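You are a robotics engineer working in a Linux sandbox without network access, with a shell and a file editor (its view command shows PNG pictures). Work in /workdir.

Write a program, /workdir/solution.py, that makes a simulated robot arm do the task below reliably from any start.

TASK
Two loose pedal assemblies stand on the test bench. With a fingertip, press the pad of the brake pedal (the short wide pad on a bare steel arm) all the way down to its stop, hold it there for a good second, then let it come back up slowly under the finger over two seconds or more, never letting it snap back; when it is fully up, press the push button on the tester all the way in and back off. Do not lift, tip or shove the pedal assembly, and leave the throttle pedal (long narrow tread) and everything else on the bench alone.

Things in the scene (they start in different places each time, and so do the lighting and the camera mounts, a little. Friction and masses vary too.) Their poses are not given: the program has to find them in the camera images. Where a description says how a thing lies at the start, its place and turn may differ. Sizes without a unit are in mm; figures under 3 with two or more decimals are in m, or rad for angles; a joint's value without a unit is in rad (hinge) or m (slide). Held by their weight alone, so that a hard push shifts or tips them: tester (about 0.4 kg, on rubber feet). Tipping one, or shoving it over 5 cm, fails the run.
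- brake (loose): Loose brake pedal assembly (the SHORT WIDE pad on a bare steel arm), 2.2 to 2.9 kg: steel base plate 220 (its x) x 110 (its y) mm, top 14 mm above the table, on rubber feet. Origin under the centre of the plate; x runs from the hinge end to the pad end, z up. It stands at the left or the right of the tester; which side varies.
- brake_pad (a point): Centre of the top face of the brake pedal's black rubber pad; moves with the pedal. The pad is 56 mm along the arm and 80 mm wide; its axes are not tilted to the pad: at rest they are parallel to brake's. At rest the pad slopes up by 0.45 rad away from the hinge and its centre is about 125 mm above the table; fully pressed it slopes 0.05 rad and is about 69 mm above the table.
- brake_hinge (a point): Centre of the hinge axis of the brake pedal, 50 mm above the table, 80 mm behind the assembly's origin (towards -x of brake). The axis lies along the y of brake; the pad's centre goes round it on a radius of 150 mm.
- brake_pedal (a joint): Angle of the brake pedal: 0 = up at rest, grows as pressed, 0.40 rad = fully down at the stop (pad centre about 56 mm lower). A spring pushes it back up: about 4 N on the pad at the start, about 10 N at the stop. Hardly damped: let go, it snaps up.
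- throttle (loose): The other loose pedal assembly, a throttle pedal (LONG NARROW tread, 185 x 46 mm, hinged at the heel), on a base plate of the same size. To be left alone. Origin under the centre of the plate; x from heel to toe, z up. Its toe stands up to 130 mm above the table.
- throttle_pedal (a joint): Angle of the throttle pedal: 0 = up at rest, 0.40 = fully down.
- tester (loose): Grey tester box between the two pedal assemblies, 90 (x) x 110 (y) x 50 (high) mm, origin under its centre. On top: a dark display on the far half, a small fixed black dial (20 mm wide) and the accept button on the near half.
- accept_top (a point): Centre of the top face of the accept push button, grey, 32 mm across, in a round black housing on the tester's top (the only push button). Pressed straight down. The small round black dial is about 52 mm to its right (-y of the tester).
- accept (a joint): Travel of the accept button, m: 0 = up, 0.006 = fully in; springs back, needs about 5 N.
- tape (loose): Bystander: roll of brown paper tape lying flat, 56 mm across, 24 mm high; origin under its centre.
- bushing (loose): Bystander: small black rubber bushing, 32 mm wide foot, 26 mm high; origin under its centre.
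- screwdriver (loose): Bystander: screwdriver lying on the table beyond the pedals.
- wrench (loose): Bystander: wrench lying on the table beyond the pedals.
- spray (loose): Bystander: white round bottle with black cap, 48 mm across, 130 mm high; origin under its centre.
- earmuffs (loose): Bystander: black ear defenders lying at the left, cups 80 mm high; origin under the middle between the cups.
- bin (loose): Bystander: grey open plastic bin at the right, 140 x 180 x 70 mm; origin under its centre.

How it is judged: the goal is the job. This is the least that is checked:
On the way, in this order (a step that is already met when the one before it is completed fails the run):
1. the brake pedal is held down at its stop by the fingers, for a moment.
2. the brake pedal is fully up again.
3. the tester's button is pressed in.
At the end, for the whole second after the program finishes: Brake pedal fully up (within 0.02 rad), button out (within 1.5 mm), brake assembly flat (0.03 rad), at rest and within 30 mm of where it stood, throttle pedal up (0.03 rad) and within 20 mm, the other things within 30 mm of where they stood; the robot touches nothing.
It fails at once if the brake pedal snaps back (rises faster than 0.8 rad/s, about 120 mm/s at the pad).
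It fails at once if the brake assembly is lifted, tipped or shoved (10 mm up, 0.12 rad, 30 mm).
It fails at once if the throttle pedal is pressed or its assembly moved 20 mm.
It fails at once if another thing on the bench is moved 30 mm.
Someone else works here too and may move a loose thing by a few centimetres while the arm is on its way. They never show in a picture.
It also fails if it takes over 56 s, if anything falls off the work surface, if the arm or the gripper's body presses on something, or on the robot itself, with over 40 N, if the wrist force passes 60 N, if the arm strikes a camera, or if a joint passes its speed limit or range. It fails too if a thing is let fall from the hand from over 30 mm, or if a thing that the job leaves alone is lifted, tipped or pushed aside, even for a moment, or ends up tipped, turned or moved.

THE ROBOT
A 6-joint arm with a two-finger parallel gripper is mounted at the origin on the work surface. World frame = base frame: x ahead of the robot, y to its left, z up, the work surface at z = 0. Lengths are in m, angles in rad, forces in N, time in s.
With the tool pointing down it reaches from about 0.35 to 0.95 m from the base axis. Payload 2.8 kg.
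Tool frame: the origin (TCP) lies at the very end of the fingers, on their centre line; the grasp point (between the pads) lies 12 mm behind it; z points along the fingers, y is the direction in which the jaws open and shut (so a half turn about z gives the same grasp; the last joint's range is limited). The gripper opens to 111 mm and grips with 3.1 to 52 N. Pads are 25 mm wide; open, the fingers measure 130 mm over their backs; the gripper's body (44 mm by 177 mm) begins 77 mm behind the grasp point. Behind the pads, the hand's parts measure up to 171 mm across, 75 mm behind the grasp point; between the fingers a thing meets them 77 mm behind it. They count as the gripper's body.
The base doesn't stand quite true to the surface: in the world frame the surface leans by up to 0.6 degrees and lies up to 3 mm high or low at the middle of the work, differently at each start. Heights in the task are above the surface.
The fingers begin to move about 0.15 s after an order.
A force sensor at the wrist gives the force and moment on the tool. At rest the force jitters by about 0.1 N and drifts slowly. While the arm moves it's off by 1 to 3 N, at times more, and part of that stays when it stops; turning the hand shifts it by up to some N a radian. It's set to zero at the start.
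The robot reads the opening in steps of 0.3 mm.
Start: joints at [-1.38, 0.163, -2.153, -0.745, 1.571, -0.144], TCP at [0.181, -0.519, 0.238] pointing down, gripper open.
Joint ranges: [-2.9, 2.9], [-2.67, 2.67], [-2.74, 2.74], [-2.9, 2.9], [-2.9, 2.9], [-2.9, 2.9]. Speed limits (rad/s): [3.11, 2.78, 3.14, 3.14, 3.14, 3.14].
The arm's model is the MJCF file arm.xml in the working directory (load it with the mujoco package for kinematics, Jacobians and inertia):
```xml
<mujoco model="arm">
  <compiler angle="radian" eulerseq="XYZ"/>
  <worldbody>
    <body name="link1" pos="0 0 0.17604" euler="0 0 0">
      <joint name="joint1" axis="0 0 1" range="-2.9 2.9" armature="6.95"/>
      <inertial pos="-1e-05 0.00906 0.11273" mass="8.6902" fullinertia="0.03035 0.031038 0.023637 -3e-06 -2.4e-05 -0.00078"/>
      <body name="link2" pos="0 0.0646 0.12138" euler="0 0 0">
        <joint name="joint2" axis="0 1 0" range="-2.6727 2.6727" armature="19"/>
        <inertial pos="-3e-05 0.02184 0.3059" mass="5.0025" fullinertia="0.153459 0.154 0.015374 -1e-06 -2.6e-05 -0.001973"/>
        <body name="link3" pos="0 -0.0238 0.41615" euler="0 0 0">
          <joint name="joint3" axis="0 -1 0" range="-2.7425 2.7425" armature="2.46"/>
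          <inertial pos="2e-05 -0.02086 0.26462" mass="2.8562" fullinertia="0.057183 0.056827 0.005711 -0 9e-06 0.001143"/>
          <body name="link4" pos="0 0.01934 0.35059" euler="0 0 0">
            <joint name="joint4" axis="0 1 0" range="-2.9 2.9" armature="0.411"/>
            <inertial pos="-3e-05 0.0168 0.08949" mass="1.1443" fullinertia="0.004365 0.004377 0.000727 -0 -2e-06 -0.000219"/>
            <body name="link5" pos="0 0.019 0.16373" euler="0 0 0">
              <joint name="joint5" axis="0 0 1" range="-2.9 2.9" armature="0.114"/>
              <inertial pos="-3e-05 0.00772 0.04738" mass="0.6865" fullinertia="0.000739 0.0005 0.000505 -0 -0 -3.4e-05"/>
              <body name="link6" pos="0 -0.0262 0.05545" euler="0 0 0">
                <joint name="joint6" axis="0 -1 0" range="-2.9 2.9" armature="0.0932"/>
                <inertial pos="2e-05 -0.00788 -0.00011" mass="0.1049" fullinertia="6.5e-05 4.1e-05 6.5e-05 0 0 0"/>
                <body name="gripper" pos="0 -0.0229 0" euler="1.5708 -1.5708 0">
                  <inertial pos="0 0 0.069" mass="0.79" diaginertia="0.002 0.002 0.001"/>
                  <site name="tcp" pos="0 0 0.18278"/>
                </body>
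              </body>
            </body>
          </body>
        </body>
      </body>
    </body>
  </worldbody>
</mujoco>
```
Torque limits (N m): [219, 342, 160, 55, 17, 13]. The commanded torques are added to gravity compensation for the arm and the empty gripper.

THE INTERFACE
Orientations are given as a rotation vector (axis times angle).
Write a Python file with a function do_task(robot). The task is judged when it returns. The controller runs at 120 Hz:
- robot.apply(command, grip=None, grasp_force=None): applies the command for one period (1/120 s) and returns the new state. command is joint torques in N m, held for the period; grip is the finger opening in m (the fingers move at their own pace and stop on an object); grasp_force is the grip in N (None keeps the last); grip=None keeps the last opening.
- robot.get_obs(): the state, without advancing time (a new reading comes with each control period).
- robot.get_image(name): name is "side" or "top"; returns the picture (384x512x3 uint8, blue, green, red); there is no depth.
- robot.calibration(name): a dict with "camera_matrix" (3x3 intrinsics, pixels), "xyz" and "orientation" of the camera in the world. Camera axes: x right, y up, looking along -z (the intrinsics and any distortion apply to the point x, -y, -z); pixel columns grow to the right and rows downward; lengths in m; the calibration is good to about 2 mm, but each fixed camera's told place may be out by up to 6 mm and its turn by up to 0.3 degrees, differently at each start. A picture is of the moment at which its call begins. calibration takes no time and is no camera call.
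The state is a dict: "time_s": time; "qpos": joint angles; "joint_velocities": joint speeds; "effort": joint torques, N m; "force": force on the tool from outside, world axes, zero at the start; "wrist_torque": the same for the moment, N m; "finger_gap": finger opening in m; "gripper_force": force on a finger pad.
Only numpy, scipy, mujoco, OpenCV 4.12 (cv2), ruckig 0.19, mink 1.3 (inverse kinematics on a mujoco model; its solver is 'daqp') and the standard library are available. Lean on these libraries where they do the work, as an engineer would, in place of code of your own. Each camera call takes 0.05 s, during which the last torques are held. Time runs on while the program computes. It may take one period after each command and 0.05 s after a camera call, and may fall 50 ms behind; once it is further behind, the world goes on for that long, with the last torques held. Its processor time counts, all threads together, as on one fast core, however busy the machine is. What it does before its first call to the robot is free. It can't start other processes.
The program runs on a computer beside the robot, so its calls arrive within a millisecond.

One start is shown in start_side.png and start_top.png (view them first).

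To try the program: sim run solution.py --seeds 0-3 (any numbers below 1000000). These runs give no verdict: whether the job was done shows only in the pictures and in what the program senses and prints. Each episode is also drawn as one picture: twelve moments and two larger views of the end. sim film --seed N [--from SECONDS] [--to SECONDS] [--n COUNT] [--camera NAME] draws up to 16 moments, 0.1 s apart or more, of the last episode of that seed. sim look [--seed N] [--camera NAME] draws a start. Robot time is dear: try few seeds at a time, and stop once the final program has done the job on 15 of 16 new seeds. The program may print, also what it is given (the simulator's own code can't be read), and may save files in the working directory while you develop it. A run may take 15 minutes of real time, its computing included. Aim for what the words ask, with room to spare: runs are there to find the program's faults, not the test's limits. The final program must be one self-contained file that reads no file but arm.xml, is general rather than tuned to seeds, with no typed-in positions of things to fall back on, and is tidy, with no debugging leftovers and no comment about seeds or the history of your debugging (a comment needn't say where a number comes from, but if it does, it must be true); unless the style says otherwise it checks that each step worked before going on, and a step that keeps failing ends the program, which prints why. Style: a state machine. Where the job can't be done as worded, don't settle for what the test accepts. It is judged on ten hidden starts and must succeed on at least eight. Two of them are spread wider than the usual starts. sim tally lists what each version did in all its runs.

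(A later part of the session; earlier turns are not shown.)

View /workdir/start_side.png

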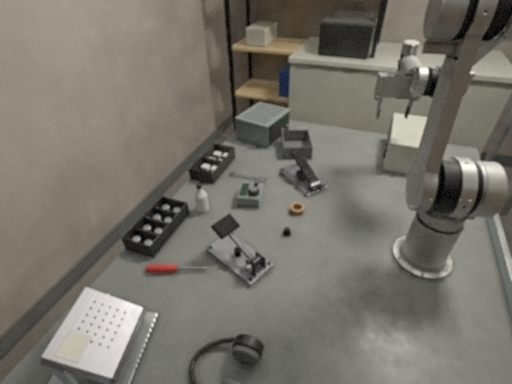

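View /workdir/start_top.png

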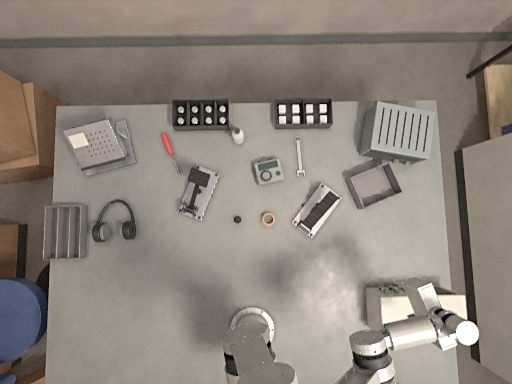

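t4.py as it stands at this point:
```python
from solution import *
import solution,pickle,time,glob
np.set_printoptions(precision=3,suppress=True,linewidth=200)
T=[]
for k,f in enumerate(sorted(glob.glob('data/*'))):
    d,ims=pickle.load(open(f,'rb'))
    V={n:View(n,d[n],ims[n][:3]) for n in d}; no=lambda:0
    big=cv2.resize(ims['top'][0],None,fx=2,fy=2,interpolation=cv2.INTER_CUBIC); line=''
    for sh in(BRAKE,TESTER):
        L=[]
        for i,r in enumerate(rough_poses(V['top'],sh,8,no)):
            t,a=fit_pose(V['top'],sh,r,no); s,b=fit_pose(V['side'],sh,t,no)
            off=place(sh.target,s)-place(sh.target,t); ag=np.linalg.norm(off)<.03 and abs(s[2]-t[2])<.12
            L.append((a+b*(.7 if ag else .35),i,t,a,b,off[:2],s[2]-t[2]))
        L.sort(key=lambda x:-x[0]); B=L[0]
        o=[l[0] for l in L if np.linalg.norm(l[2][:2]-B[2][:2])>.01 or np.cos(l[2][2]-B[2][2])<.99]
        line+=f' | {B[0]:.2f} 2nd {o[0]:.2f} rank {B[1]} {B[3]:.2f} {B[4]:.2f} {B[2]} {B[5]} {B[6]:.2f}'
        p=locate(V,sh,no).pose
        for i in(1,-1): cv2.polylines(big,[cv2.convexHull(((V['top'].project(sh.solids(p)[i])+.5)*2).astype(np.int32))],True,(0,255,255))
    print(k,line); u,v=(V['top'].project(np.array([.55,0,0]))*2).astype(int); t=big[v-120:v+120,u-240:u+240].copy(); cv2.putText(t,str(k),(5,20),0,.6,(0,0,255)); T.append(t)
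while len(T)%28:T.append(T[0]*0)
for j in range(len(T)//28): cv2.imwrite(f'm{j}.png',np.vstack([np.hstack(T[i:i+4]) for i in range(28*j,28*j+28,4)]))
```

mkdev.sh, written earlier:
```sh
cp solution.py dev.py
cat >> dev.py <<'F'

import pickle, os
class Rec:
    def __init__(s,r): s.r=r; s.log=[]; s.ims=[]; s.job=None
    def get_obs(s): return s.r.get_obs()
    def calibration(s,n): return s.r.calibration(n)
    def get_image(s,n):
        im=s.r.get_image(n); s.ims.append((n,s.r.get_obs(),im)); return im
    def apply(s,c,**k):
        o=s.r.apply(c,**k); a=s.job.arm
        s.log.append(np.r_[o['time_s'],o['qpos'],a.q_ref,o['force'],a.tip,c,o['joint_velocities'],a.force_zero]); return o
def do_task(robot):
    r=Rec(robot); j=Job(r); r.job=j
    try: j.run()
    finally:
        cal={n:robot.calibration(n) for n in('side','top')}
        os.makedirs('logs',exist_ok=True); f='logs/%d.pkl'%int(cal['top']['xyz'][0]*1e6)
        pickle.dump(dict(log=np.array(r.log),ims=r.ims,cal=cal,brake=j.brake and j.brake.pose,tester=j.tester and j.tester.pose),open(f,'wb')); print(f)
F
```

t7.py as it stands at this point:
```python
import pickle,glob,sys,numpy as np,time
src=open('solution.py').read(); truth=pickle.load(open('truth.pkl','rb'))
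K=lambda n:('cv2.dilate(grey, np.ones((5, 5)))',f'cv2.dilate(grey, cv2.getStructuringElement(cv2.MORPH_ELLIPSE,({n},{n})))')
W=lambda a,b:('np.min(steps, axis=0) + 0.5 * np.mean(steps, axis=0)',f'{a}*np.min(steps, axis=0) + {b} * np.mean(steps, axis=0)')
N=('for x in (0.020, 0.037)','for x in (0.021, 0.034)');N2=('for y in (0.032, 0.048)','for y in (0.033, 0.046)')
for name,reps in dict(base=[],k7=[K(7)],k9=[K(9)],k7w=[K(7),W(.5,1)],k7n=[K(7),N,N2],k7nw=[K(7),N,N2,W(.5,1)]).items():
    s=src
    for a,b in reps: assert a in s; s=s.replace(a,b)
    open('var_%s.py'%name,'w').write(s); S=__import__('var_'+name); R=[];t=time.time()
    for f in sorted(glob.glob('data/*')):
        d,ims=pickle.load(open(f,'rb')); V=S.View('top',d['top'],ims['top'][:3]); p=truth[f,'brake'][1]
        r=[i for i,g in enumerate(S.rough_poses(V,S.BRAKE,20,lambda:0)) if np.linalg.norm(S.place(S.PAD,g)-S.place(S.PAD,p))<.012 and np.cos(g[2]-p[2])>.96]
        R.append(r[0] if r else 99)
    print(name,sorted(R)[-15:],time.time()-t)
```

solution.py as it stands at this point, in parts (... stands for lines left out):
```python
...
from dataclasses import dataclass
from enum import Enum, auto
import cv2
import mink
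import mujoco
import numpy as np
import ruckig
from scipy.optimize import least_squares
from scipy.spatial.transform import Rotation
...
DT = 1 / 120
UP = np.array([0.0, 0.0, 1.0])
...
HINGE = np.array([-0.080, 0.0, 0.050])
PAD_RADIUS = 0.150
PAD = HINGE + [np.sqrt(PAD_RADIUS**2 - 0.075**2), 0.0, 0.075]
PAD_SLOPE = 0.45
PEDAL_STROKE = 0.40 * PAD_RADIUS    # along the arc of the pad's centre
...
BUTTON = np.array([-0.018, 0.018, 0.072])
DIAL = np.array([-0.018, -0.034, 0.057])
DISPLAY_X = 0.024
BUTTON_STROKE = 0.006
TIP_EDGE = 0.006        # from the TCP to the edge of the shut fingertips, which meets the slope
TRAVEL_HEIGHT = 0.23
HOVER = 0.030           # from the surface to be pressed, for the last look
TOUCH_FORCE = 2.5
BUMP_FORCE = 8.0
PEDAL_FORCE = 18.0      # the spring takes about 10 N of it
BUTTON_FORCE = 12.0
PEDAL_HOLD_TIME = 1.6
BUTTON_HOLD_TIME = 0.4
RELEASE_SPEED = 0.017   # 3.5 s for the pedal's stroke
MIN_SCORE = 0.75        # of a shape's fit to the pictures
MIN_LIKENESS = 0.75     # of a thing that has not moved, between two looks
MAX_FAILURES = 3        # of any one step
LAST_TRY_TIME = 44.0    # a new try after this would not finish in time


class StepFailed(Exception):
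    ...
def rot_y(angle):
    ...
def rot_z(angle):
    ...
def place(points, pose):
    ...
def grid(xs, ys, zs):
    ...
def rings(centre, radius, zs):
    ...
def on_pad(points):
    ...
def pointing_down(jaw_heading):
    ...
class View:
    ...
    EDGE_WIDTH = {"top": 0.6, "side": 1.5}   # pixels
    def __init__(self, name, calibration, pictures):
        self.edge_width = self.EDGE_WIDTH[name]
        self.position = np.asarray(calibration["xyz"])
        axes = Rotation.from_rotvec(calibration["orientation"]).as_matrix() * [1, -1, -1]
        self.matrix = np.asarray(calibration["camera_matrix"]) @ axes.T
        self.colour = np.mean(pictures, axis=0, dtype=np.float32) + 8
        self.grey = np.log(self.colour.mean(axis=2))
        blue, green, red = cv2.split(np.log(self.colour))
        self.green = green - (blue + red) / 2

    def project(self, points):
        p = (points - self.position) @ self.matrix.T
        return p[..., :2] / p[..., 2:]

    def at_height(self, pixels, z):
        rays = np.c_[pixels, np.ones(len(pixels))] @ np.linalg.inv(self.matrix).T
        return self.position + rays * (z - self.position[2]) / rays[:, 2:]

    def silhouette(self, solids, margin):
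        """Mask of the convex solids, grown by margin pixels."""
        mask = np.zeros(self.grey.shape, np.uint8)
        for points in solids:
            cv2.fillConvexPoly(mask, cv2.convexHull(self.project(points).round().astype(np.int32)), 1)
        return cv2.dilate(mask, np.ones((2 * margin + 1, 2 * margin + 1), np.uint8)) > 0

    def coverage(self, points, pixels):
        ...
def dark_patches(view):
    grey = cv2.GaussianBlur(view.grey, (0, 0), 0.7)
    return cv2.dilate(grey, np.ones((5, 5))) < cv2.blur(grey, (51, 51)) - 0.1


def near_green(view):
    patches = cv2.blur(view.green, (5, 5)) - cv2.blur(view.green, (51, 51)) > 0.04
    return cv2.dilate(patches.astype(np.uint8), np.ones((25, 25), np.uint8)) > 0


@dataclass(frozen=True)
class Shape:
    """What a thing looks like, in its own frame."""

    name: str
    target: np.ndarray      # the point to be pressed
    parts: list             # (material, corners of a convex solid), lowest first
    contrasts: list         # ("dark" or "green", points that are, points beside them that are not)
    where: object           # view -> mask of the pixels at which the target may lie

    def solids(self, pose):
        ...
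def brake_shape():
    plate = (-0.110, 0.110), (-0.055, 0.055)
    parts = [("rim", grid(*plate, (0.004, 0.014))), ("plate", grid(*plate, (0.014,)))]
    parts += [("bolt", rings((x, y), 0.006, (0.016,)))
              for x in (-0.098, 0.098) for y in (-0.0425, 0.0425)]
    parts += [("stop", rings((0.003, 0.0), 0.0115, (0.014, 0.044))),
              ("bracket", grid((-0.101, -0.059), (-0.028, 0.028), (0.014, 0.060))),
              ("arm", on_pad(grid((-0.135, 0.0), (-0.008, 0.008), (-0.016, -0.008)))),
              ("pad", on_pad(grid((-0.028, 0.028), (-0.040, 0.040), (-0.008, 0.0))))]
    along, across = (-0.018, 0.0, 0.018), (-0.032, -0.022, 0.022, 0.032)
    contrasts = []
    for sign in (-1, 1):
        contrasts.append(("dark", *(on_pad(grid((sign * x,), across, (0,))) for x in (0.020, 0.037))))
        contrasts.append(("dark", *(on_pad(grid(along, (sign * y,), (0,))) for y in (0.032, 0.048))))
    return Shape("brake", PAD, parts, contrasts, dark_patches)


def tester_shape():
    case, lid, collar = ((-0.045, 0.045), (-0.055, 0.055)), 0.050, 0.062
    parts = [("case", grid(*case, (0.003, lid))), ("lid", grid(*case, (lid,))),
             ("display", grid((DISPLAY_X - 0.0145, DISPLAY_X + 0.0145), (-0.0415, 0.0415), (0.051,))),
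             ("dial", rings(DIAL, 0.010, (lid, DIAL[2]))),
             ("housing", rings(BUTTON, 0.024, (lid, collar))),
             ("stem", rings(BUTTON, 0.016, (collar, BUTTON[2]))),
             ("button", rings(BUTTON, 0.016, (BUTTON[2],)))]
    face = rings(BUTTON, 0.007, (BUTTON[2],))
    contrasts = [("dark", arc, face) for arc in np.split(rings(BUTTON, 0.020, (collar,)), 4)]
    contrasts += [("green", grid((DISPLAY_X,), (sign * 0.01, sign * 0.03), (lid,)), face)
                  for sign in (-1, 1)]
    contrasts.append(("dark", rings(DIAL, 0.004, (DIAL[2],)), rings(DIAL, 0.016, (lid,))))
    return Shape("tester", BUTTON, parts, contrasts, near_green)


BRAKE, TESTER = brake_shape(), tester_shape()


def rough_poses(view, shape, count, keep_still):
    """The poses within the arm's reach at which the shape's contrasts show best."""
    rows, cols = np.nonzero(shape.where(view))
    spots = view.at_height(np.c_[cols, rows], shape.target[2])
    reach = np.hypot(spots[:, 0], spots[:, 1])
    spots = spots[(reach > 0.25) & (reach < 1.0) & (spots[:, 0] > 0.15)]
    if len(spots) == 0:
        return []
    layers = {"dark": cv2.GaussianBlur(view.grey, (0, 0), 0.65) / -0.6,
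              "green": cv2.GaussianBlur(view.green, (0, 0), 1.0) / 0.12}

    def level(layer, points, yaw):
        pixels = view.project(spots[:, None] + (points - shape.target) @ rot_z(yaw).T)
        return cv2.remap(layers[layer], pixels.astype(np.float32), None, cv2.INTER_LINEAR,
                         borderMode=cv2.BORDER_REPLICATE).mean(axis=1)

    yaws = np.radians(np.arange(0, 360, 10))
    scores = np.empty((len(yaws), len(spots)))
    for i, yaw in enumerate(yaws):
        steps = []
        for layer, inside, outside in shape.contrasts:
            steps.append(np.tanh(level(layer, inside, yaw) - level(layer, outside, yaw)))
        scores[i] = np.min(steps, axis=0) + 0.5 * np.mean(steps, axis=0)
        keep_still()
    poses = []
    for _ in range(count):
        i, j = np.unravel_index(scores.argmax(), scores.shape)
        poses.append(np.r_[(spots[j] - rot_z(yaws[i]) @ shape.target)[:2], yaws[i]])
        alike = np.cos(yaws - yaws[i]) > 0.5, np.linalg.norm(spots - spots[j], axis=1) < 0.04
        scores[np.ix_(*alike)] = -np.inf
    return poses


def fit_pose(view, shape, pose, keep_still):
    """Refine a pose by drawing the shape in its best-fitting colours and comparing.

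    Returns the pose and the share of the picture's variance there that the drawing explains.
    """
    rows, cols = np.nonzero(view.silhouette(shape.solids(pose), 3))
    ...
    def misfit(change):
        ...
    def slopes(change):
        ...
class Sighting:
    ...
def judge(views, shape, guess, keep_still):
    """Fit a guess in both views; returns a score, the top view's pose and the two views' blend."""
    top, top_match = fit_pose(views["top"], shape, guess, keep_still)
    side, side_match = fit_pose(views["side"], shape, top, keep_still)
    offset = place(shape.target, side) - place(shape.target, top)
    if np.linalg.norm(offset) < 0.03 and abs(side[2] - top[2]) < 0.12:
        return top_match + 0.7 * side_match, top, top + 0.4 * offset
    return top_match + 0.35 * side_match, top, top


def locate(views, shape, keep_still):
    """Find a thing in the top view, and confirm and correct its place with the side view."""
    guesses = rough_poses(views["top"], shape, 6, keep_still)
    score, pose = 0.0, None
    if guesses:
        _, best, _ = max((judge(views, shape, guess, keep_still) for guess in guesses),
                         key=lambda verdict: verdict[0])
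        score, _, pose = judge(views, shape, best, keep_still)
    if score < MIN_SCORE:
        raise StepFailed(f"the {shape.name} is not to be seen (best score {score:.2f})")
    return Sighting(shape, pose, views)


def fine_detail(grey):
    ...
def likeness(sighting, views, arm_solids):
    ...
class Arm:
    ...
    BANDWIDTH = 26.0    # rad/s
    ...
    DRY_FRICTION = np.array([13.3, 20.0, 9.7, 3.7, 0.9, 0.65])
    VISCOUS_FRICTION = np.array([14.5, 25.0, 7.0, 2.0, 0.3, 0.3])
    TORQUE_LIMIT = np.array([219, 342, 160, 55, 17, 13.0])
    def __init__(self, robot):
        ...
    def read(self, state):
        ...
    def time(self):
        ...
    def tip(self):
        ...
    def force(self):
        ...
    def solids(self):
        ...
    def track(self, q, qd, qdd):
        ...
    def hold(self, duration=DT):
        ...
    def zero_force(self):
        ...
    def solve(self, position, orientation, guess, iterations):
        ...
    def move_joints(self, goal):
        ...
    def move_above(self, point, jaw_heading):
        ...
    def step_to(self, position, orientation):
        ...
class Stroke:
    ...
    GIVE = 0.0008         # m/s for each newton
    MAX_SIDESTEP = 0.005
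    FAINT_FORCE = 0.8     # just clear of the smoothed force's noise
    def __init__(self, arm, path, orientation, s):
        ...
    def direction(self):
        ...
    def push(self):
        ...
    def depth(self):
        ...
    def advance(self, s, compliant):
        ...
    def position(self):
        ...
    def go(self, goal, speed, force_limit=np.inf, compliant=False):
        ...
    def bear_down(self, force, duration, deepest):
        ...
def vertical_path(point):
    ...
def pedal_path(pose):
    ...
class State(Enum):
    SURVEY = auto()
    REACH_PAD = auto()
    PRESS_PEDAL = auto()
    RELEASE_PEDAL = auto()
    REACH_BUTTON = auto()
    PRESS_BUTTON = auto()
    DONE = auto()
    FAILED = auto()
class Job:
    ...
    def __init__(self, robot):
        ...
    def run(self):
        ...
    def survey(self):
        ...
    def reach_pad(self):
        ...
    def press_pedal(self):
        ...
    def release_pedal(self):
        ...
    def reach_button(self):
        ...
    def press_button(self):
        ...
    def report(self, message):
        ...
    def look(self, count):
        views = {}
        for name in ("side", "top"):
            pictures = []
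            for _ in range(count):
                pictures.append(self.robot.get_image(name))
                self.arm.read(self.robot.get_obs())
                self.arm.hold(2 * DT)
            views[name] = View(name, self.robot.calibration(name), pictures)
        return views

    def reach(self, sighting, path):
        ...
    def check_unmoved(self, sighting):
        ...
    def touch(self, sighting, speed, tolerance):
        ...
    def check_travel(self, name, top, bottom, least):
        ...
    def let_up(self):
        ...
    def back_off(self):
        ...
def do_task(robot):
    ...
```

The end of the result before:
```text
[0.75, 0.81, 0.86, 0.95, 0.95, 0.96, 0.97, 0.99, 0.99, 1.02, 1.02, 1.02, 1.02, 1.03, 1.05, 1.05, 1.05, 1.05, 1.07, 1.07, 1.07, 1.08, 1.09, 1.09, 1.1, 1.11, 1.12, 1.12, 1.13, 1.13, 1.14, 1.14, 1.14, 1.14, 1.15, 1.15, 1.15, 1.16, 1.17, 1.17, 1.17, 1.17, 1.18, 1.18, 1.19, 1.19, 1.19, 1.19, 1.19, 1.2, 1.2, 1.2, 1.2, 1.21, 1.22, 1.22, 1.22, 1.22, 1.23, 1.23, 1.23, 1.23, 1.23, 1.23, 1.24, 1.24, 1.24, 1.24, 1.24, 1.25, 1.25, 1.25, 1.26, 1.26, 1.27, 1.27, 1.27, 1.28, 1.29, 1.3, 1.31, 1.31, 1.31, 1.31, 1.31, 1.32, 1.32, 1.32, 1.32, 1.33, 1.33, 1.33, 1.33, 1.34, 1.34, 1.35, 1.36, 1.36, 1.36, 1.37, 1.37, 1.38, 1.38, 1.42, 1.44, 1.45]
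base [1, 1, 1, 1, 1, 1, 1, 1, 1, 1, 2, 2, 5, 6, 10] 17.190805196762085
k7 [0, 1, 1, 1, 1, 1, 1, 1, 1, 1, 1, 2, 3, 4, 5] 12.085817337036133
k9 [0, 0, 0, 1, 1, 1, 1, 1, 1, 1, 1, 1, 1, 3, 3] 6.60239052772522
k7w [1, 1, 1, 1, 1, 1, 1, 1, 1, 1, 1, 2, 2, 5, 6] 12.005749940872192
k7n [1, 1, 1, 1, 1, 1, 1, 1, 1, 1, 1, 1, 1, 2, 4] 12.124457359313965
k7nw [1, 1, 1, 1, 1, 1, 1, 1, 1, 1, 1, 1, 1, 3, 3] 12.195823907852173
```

```bash
cd /workdir; python - <<'E'
s=open('solution.py').read()
def rep(a,b):
    global s
    assert s.count(a)==1,a
    s=s.replace(a,b)
rep('''    return cv2.dilate(grey, np.ones((5, 5))) < cv2.blur''','''    disc = cv2.getStructuringElement(cv2.MORPH_ELLIPSE, (7, 7))
    return cv2.dilate(grey, disc) < cv2.blur''')
rep('for x in (0.020, 0.037)','for x in (0.021, 0.034)');rep('for y in (0.032, 0.048)','for y in (0.033, 0.046)')
rep('shape, 6, keep','shape, shape.guesses, keep')
rep('shape.guesses, keep_still)','keep_still)')
rep('def rough_poses(view, shape, count, keep_still)','def rough_poses(view, shape, keep_still)')
rep('range(count):\n        i, j','range(shape.guesses):\n        i, j')
rep('''at which the target may lie
''','''at which the target may lie
    guesses: int            # how many rough poses to fit
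''')
rep('dark_patches)','dark_patches, 12)');rep('near_green)','near_green, 4)')
rep("MIN_SCORE = 0.75 ","MIN_SCORE = 0.6  ")
open('solution.py','w').write(s)
E
sed -i 's/sh,8,no/sh,no/' t4.py; sh mkdev.sh; OMP_NUM_THREADS=1 python t4.py | tail -31
```

View /workdir/m0.png

View /workdir/m1.png

```text
22  | 1.24 2nd 0.64 rank 0 0.73 0.72 [0.575 0.327 0.844] [-0.003  0.001] 0.00 | 0.87 2nd 0.60 rank 0 0.54 0.47 [0.465 0.117 6.122] [-0.002  0.   ] -0.01
23  | 1.17 2nd 0.56 rank 1 0.66 0.72 [ 0.431 -0.145  4.794] [ 0.003 -0.008] 0.01 | 1.25 2nd 0.58 rank 0 0.71 0.77 [ 0.601 -0.08   5.94 ] [ 0.007 -0.013] -0.01
24  | 1.30 2nd 0.93 rank 0 0.78 0.74 [0.487 0.129 0.778] [0.002 0.007] -0.00 | 1.11 2nd 0.72 rank 0 0.63 0.69 [ 0.577 -0.079  5.755] [0.002 0.003] -0.01
25  | 1.07 2nd 0.75 rank 1 0.66 0.59 [ 0.545 -0.226  1.536] [-0.007  0.009] 0.02 | 1.05 2nd 0.60 rank 0 0.57 0.69 [ 0.688  0.067 -0.036] [-0.007  0.006] 0.07
26  | 1.45 2nd 1.01 rank 1 0.81 0.90 [ 0.411 -0.188  1.951] [ 0.002 -0.001] -0.02 | 1.35 2nd 0.51 rank 0 0.70 0.92 [ 0.591 -0.062  5.894] [ 0.002 -0.006] 0.00
27  | 1.14 2nd 0.85 rank 0 0.61 0.76 [0.475 0.269 3.334] [-0.008  0.013] 0.02 | 1.24 2nd 0.60 rank 0 0.74 0.71 [ 0.596 -0.096  6.045] [-0.003  0.008] 0.01
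28  | 1.26 2nd 0.74 rank 4 0.72 0.78 [0.523 0.143 0.519] [0.    0.012] 0.01 | 1.24 2nd 0.50 rank 0 0.74 0.71 [ 0.631 -0.058  6.185] [0.002 0.005] 0.00
29  | 1.22 2nd 0.91 rank 0 0.71 0.74 [0.51  0.192 1.764] [-0.008  0.003] -0.00 | 1.01 2nd 0.90 rank 0 0.58 0.61 [ 0.677  0.001 -0.039] [-0.003 -0.003] -0.00
30  | 1.36 2nd 0.95 rank 1 0.80 0.81 [0.493 0.228 3.75 ] [0.002 0.   ] -0.01 | 1.03 2nd 0.67 rank 0 0.56 0.67 [0.535 0.044 0.557] [-0.01   0.012] -0.07
31  | 0.95 2nd 0.90 rank 2 0.63 0.47 [ 0.588 -0.352  0.2  ] [0.007 0.001] -0.02 | 1.19 2nd 0.57 rank 0 0.67 0.74 [ 0.551 -0.109  5.828] [0.006 0.004] 0.03
32  | 1.27 2nd 0.72 rank 1 0.80 0.67 [0.451 0.177 4.112] [ 0.004 -0.001] 0.00 | 1.14 2nd 0.57 rank 0 0.68 0.65 [ 0.585 -0.024  5.955] [ 0.004 -0.002] 0.00
33  | 1.33 2nd 0.73 rank 0 0.81 0.73 [ 0.523 -0.262  6.106] [0.006 0.   ] -0.01 | 1.04 2nd 0.99 rank 1 0.56 0.69 [ 0.551 -0.089  1.518] [-0.004 -0.023] 0.02
34  | 1.12 2nd 0.66 rank 0 0.70 0.60 [ 0.534 -0.231  5.791] [ 0.001 -0.005] -0.05 | 1.13 2nd 0.73 rank 0 0.62 0.73 [ 0.665 -0.056  5.797] [-0.001  0.009] 0.06
35  | 1.38 2nd 0.62 rank 0 0.77 0.87 [ 0.524 -0.227  5.419] [-0.003  0.002] 0.00 | 1.25 2nd 0.84 rank 0 0.62 0.90 [0.658 0.137 0.174] [-0.006 -0.002] 0.01
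36  | 1.36 2nd 0.94 rank 0 0.78 0.83 [ 0.375 -0.276  4.541] [-0.001  0.013] -0.00 | 1.26 2nd 0.76 rank 0 0.74 0.75 [ 0.59  -0.079  6.101] [-0.007  0.01 ] 0.03
37  | 1.25 2nd 0.91 rank 0 0.71 0.77 [ 0.555 -0.291  4.936] [-0.002 -0.01 ] -0.02 | 1.32 2nd 0.79 rank 0 0.70 0.88 [0.672 0.049 0.09 ] [ 0.001 -0.009] 0.00
38  | 1.19 2nd 0.80 rank 0 0.58 0.88 [0.435 0.243 0.069] [ 0.006 -0.006] 0.01 | 1.30 2nd 0.53 rank 0 0.65 0.92 [0.564 0.008 0.072] [ 0.008 -0.011] 0.00
39  | 1.15 2nd 0.57 rank 0 0.64 0.73 [0.42  0.379 2.543] [-0.004  0.013] -0.02 | 1.01 2nd 0.58 rank 0 0.54 0.66 [0.593 0.065 0.029] [-0.008  0.01 ] -0.02
40  | 1.31 2nd 0.93 rank 0 0.73 0.82 [0.667 0.117 2.122] [-0.017  0.004] -0.00 | 1.14 2nd 0.59 rank 0 0.65 0.70 [ 0.455 -0.092  0.021] [-0.013  0.004] 0.02
41  | 1.23 2nd 0.84 rank 1 0.78 0.65 [0.55  0.318 5.067] [0.002 0.001] 0.01 | 0.96 2nd 0.46 rank 0 0.58 0.54 [0.609 0.094 0.356] [ 0.001 -0.001] -0.00
42  | 1.42 2nd 0.95 rank 0 0.84 0.83 [0.521 0.229 2.838] [0.001 0.014] 0.01 | 1.25 2nd 0.63 rank 0 0.69 0.80 [ 0.686 -0.1    5.82 ] [0.001 0.016] 0.03
43  | 1.23 2nd 1.05 rank 0 0.80 0.62 [0.595 0.206 2.464] [0.007 0.009] 0.00 | 1.04 2nd 0.60 rank 0 0.60 0.62 [0.493 0.059 0.4  ] [0.008 0.003] 0.00
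44  | 1.23 2nd 1.04 rank 0 0.65 0.83 [0.453 0.162 2.086] [-0.001  0.005] -0.01 | 1.37 2nd 0.47 rank 0 0.73 0.91 [ 0.666 -0.069  0.023] [-0.     0.005] 0.00
45  | 1.24 2nd 0.84 rank 0 0.78 0.65 [ 0.545 -0.334  5.557] [-0.01   0.014] -0.05 | 1.20 2nd 0.54 rank 0 0.72 0.69 [ 0.508 -0.111  5.808] [-0.005  0.006] 0.01
46  | 1.31 2nd 0.75 rank 0 0.77 0.77 [ 0.531 -0.285  4.791] [-0.011 -0.   ] 0.01 | 1.36 2nd 1.08 rank 0 0.75 0.86 [0.617 0.001 0.008] [-0.008 -0.001] 0.00
47  | 1.24 2nd 0.84 rank 0 0.68 0.80 [0.551 0.138 0.201] [-0.014  0.   ] -0.01 | 0.81 2nd 0.59 rank 0 0.61 0.28 [0.622 0.002 0.298] [-0.011 -0.   ] -0.01
48  | 1.23 2nd 0.68 rank 0 0.72 0.72 [ 0.393 -0.327  2.995] [-0.001  0.005] -0.01 | 1.18 2nd 0.88 rank 0 0.67 0.73 [ 0.517 -0.041  0.118] [0.001 0.015] 0.03
49  | 1.32 2nd 0.96 rank 0 0.72 0.86 [0.432 0.306 3.749] [0.003 0.005] 0.00 | 1.27 2nd 0.70 rank 0 0.69 0.83 [ 0.541 -0.139  6.084] [0.002 0.004] 0.02
50  | 1.28 2nd 0.75 rank 1 0.76 0.74 [ 0.508 -0.137  1.318] [-0.008  0.001] 0.00 | 1.21 2nd 0.35 rank 0 0.72 0.71 [ 0.717 -0.069  5.826] [-0.004  0.002] 0.03
51  | 1.37 2nd 0.82 rank 0 0.77 0.85 [ 0.497 -0.318  5.098] [0.002 0.01 ] 0.03 | 1.11 2nd 0.56 rank 0 0.65 0.65 [ 0.601  0.079 -0.039] [0.002 0.004] 0.01
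52  | 1.35 2nd 0.95 rank 0 0.73 0.89 [0.424 0.333 2.08 ] [-0.008  0.011] -0.00 | 1.22 2nd 0.87 rank 0 0.79 0.61 [ 0.647 -0.08  -0.037] [-0.01   0.017] 0.02
```

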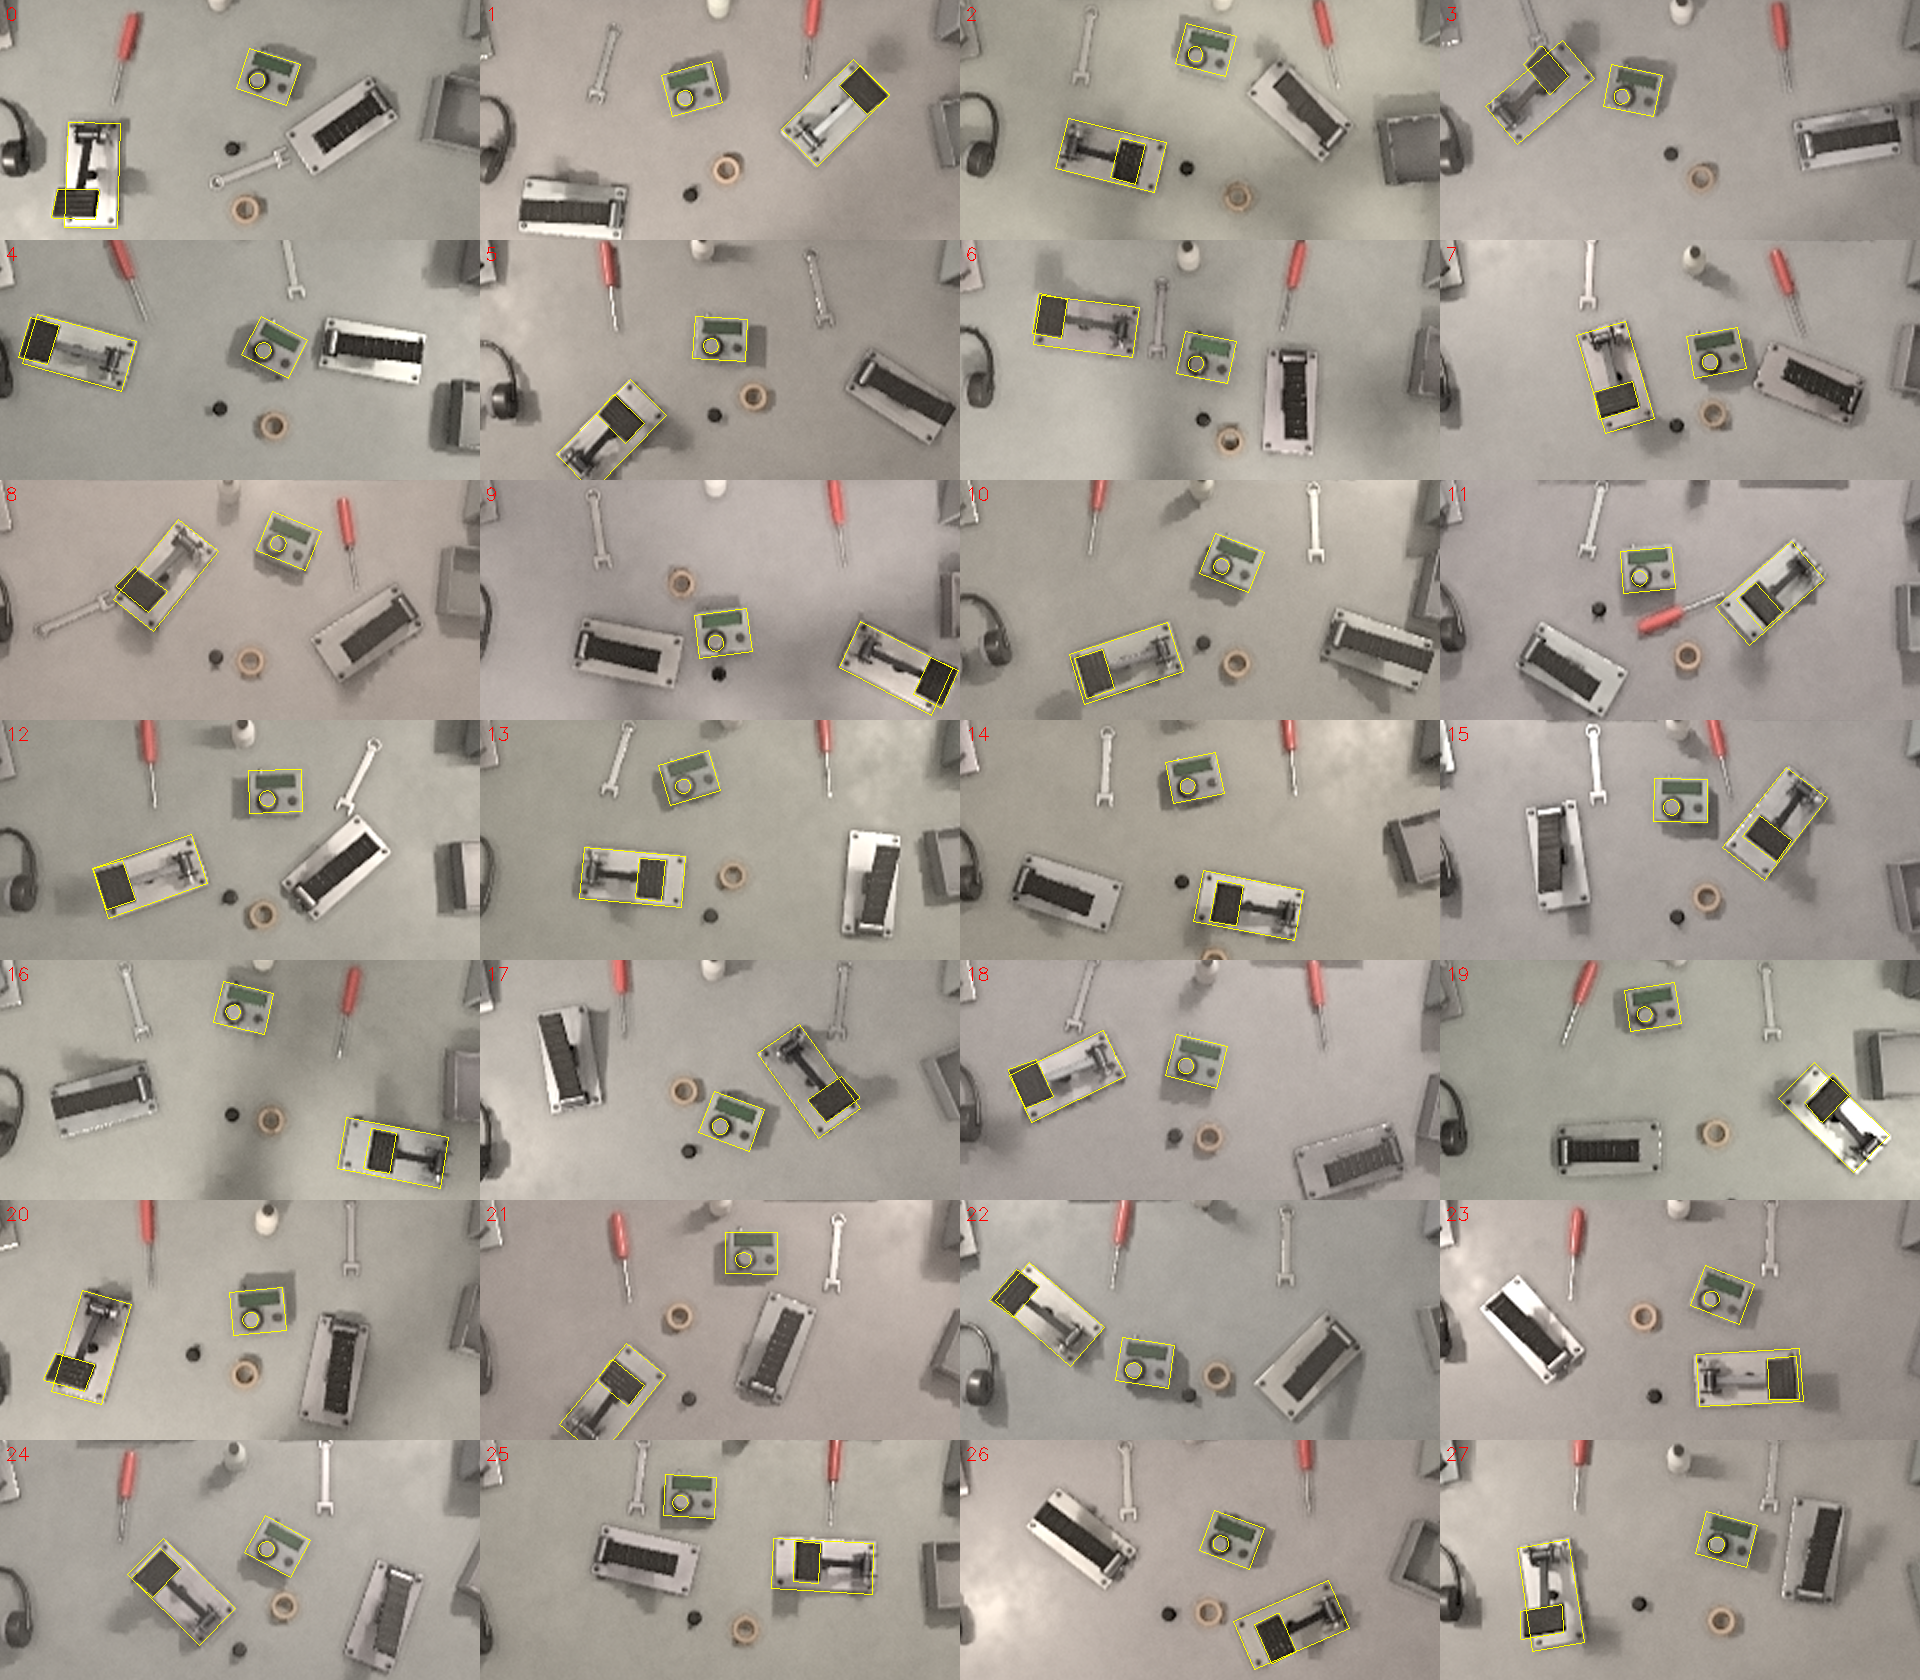

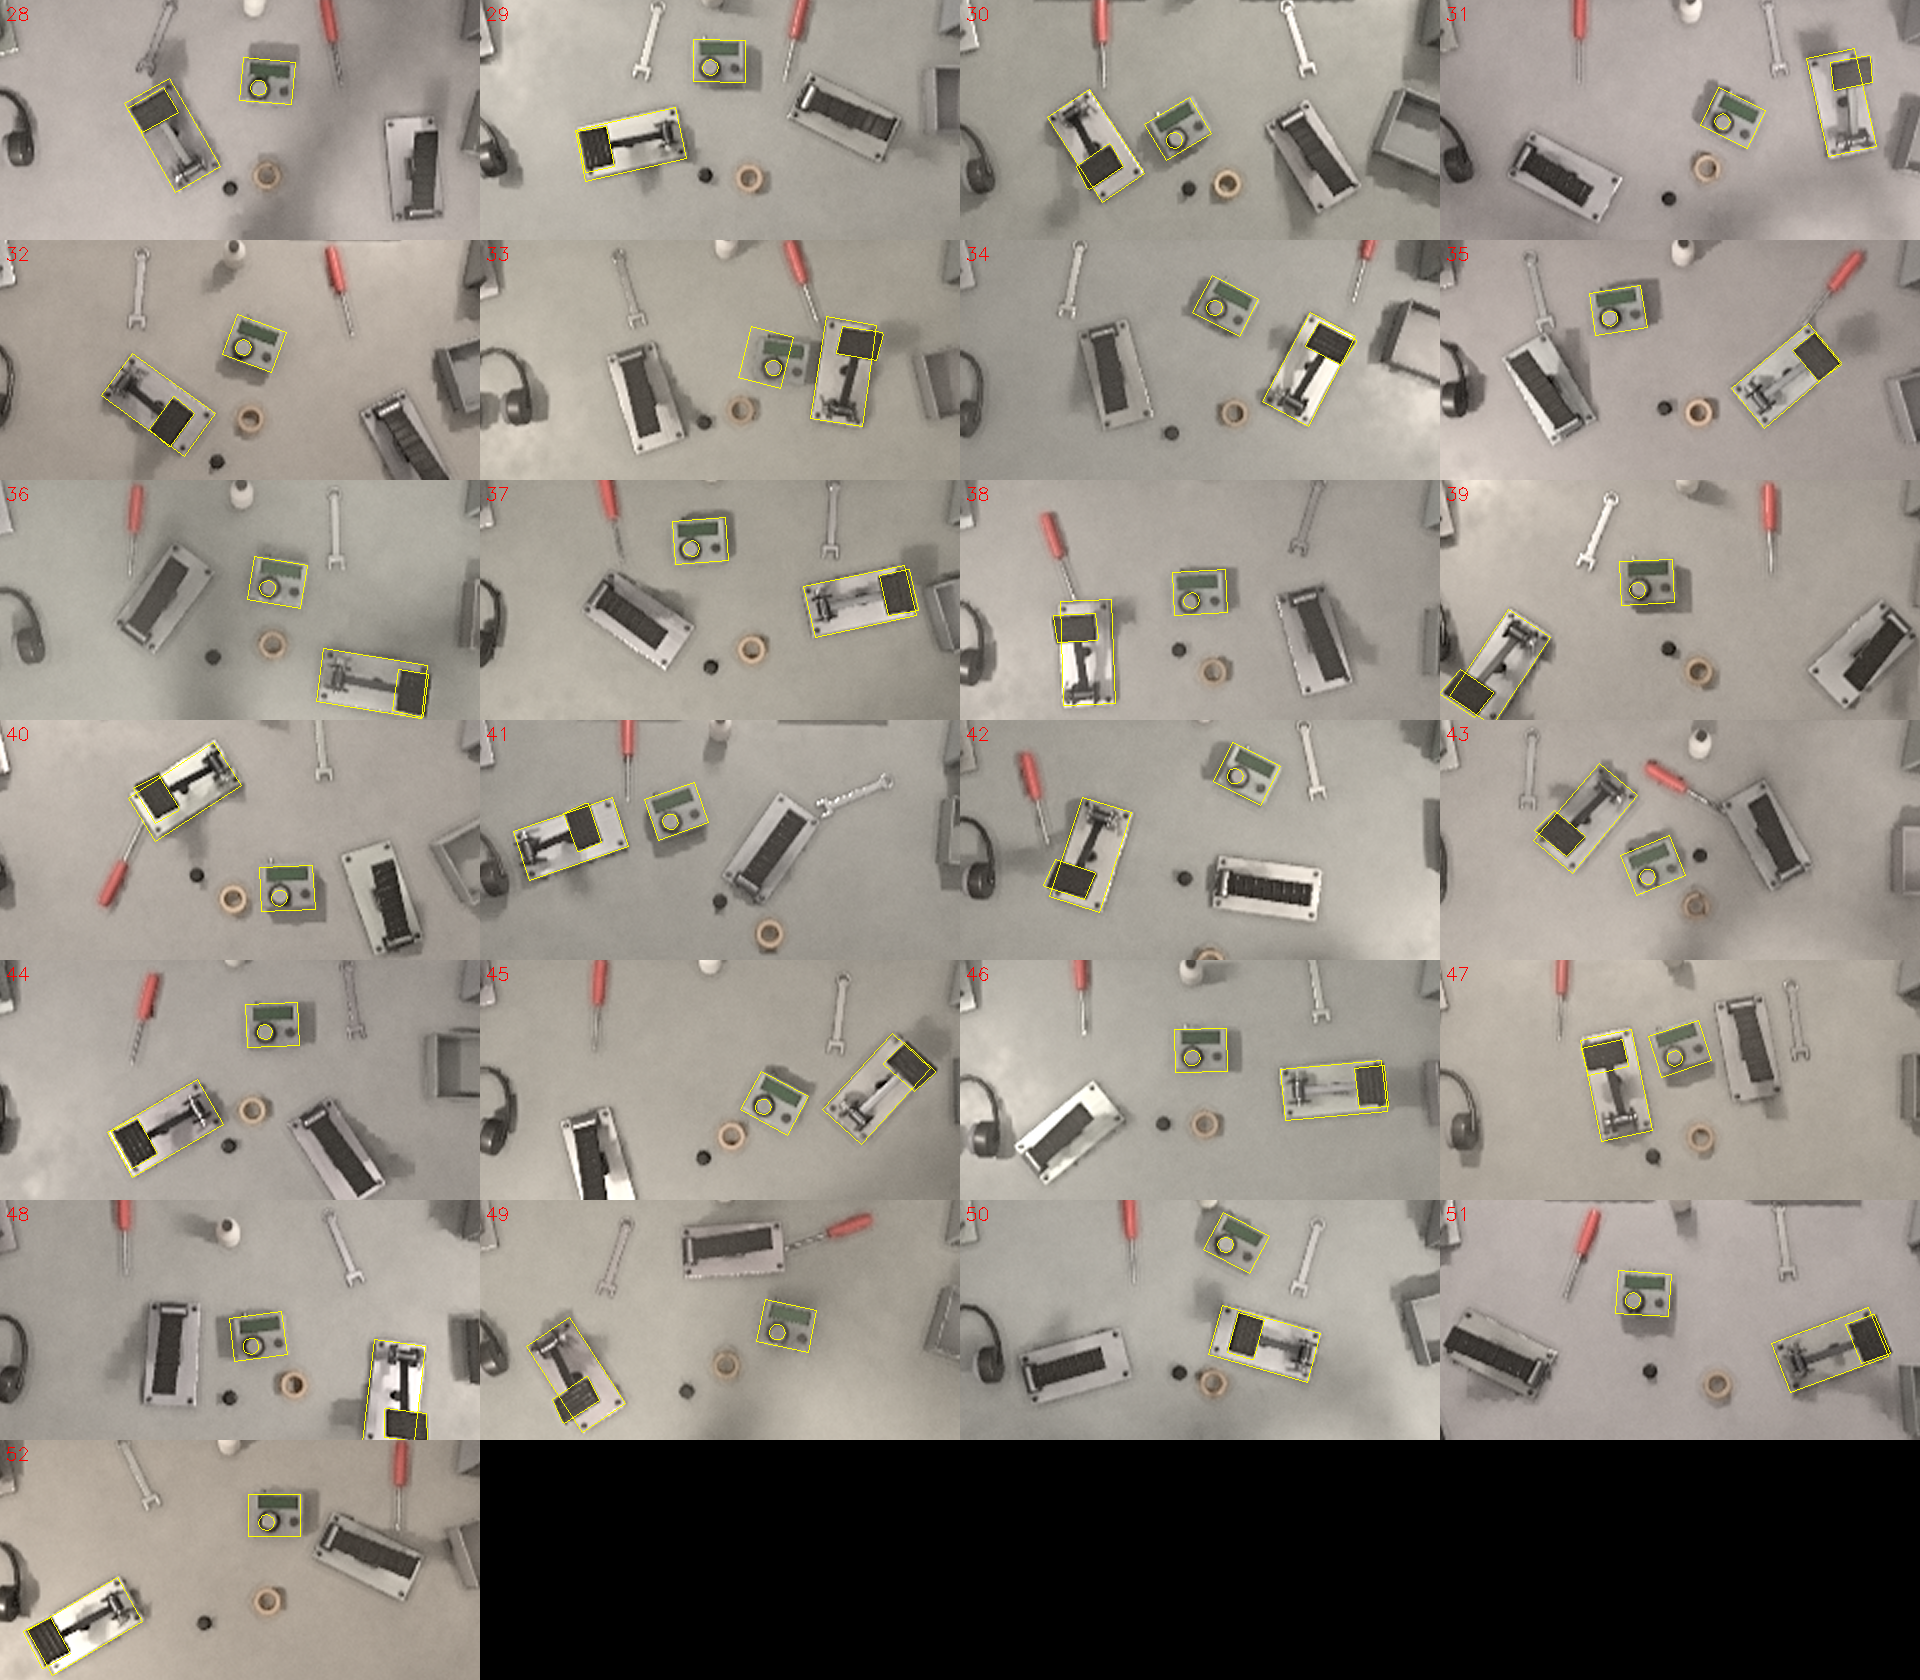

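```bash
cd /workdir; python - <<'E'
s=open('solution.py').read()
def rep(a,b):
    global s
    assert s.count(a)==1,a
    s=s.replace(a,b)
rep('''        self.green = green - (blue + red) / 2
''','''        self.green = green - (blue + red) / 2
        self.layers = {"dark": cv2.GaussianBlur(self.grey, (0, 0), 0.65) / -0.6,
                       "green": cv2.GaussianBlur(self.green, (0, 0), 1.0) / 0.12}
''')
rep('''    def silhouette(self''','''    def contrasts(self, contrasts, origins, yaw):
        """How well each contrast shows, -1 to 1, for a thing at each of the origins."""
        def level(layer, points):
            pixels = self.project(origins[:, None] + points @ rot_z(yaw).T).astype(np.float32)
            return cv2.remap(self.layers[layer], pixels, None, cv2.INTER_LINEAR,
                             borderMode=cv2.BORDER_REPLICATE).mean(axis=1)
        return np.tanh([level(layer, inside) - level(layer, outside)
                        for layer, inside, outside in contrasts])

    def silhouette(self''')
a=s.index('    layers = {"dark": cv2.GaussianBlur(view'); b=s.index('    poses = []')
s=s[:a]+'''    yaws = np.radians(np.arange(0, 360, 10))
    scores = np.empty((len(yaws), len(spots)))
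    for i, yaw in enumerate(yaws):
        shown = view.contrasts(shape.contrasts, spots - rot_z(yaw) @ shape.target, yaw)
        scores[i] = shown.min(axis=0) + 0.5 * shown.mean(axis=0)
        keep_still()
'''+s[b:]
rep('''    where: object ''','''    marks: list             # contrasts that confirm a fitted pose
    where: object ''')
rep('''    parts += [("bolt", rings((x, y), 0.006, (0.016,)))
              for x in (-0.098, 0.098) for y in (-0.0425, 0.0425)]
''','''    bolts = grid((-0.098, 0.098), (-0.0425, 0.0425), (0.016,))
    parts += [("bolt", rings(bolt, 0.006, (0.016,))) for bolt in bolts]
''')
rep('''    return Shape("brake", PAD, parts, contrasts, ''','''    marks = [("dark", bolt[None], rings(bolt, 0.010, (0.014,))) for bolt in bolts]
    return Shape("brake", PAD, parts, contrasts, contrasts + marks, ''')
rep('BUTTON, parts, contrasts, ','BUTTON, parts, contrasts, contrasts, ')
rep('''    offset = place(shape.target, side)''','''    score = top_match + views["top"].contrasts(shape.marks, place(np.zeros((1, 3)), top), top[2]).mean()
    offset = place(shape.target, side)''')
rep("return top_match + 0.7 *","return score + 0.7 *");rep("return top_match + 0.35 *","return score + 0.35 *")
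open('solution.py','w').write(s)
E
cat > t8.py <<'E'
from solution import *
import pickle,glob,sys
np.set_printoptions(precision=3,suppress=True,linewidth=200)
no=lambda:0; truth=pickle.load(open('truth.pkl','rb'))
for sh in(BRAKE,TESTER):
  R=[]
  for k,f in enumerate(sorted(glob.glob('data/*'))):
    d,ims=pickle.load(open(f,'rb')); V={n:View(n,d[n],ims[n][:3]) for n in d}
    L=sorted((judge(V,sh,g,no) for g in rough_poses(V['top'],sh,no)),key=lambda x:-x[0]); B=L[0]
    o=[l[0] for l in L if np.linalg.norm(place(sh.target,l[1])-place(sh.target,B[1]))>.008 or np.cos(l[1][2]-B[1][2])<.95]+[0]
    far=[l[0] for l in L if np.linalg.norm(place(sh.target,l[1])-place(sh.target,B[1]))>.15]+[0]
    F=judge(V,sh,B[1],no)
    R.append((F[0],B[0]-o[0],far[0],k)); t=truth[f,sh.name][2]
    if np.linalg.norm(F[2][:2]-t[:2])>.003 or np.cos(F[2][2]-t[2])<.99: print('differs',k,F[2],t)
  R=np.array(R); print(sh.name,'score',np.sort(R[:,0])[:6],'margin',np.sort(R[:,1])[:6],R[np.argsort(R[:,1])[:6],3],'elsewhere',np.sort(R[:,2])[-4:])
E
OMP_NUM_THREADS=1 python t8.py
```

```text
brake score [1.448 1.517 1.625 1.633 1.66  1.727] margin [0.338 0.394 0.413 0.506 0.508 0.53 ] [31. 16. 20. 27.  8. 44.] elsewhere [1.185 1.205 1.33  1.395]
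differs 33 [ 0.55  -0.127  6.117] [ 0.554 -0.093  1.307]
tester score [1.375 1.544 1.595 1.612 1.634 1.671] margin [0.225 0.274 0.393 0.46  0.481 0.508] [33.  8. 29. 13. 14. 12.] elsewhere [1.036 1.05  1.062 1.062]
```

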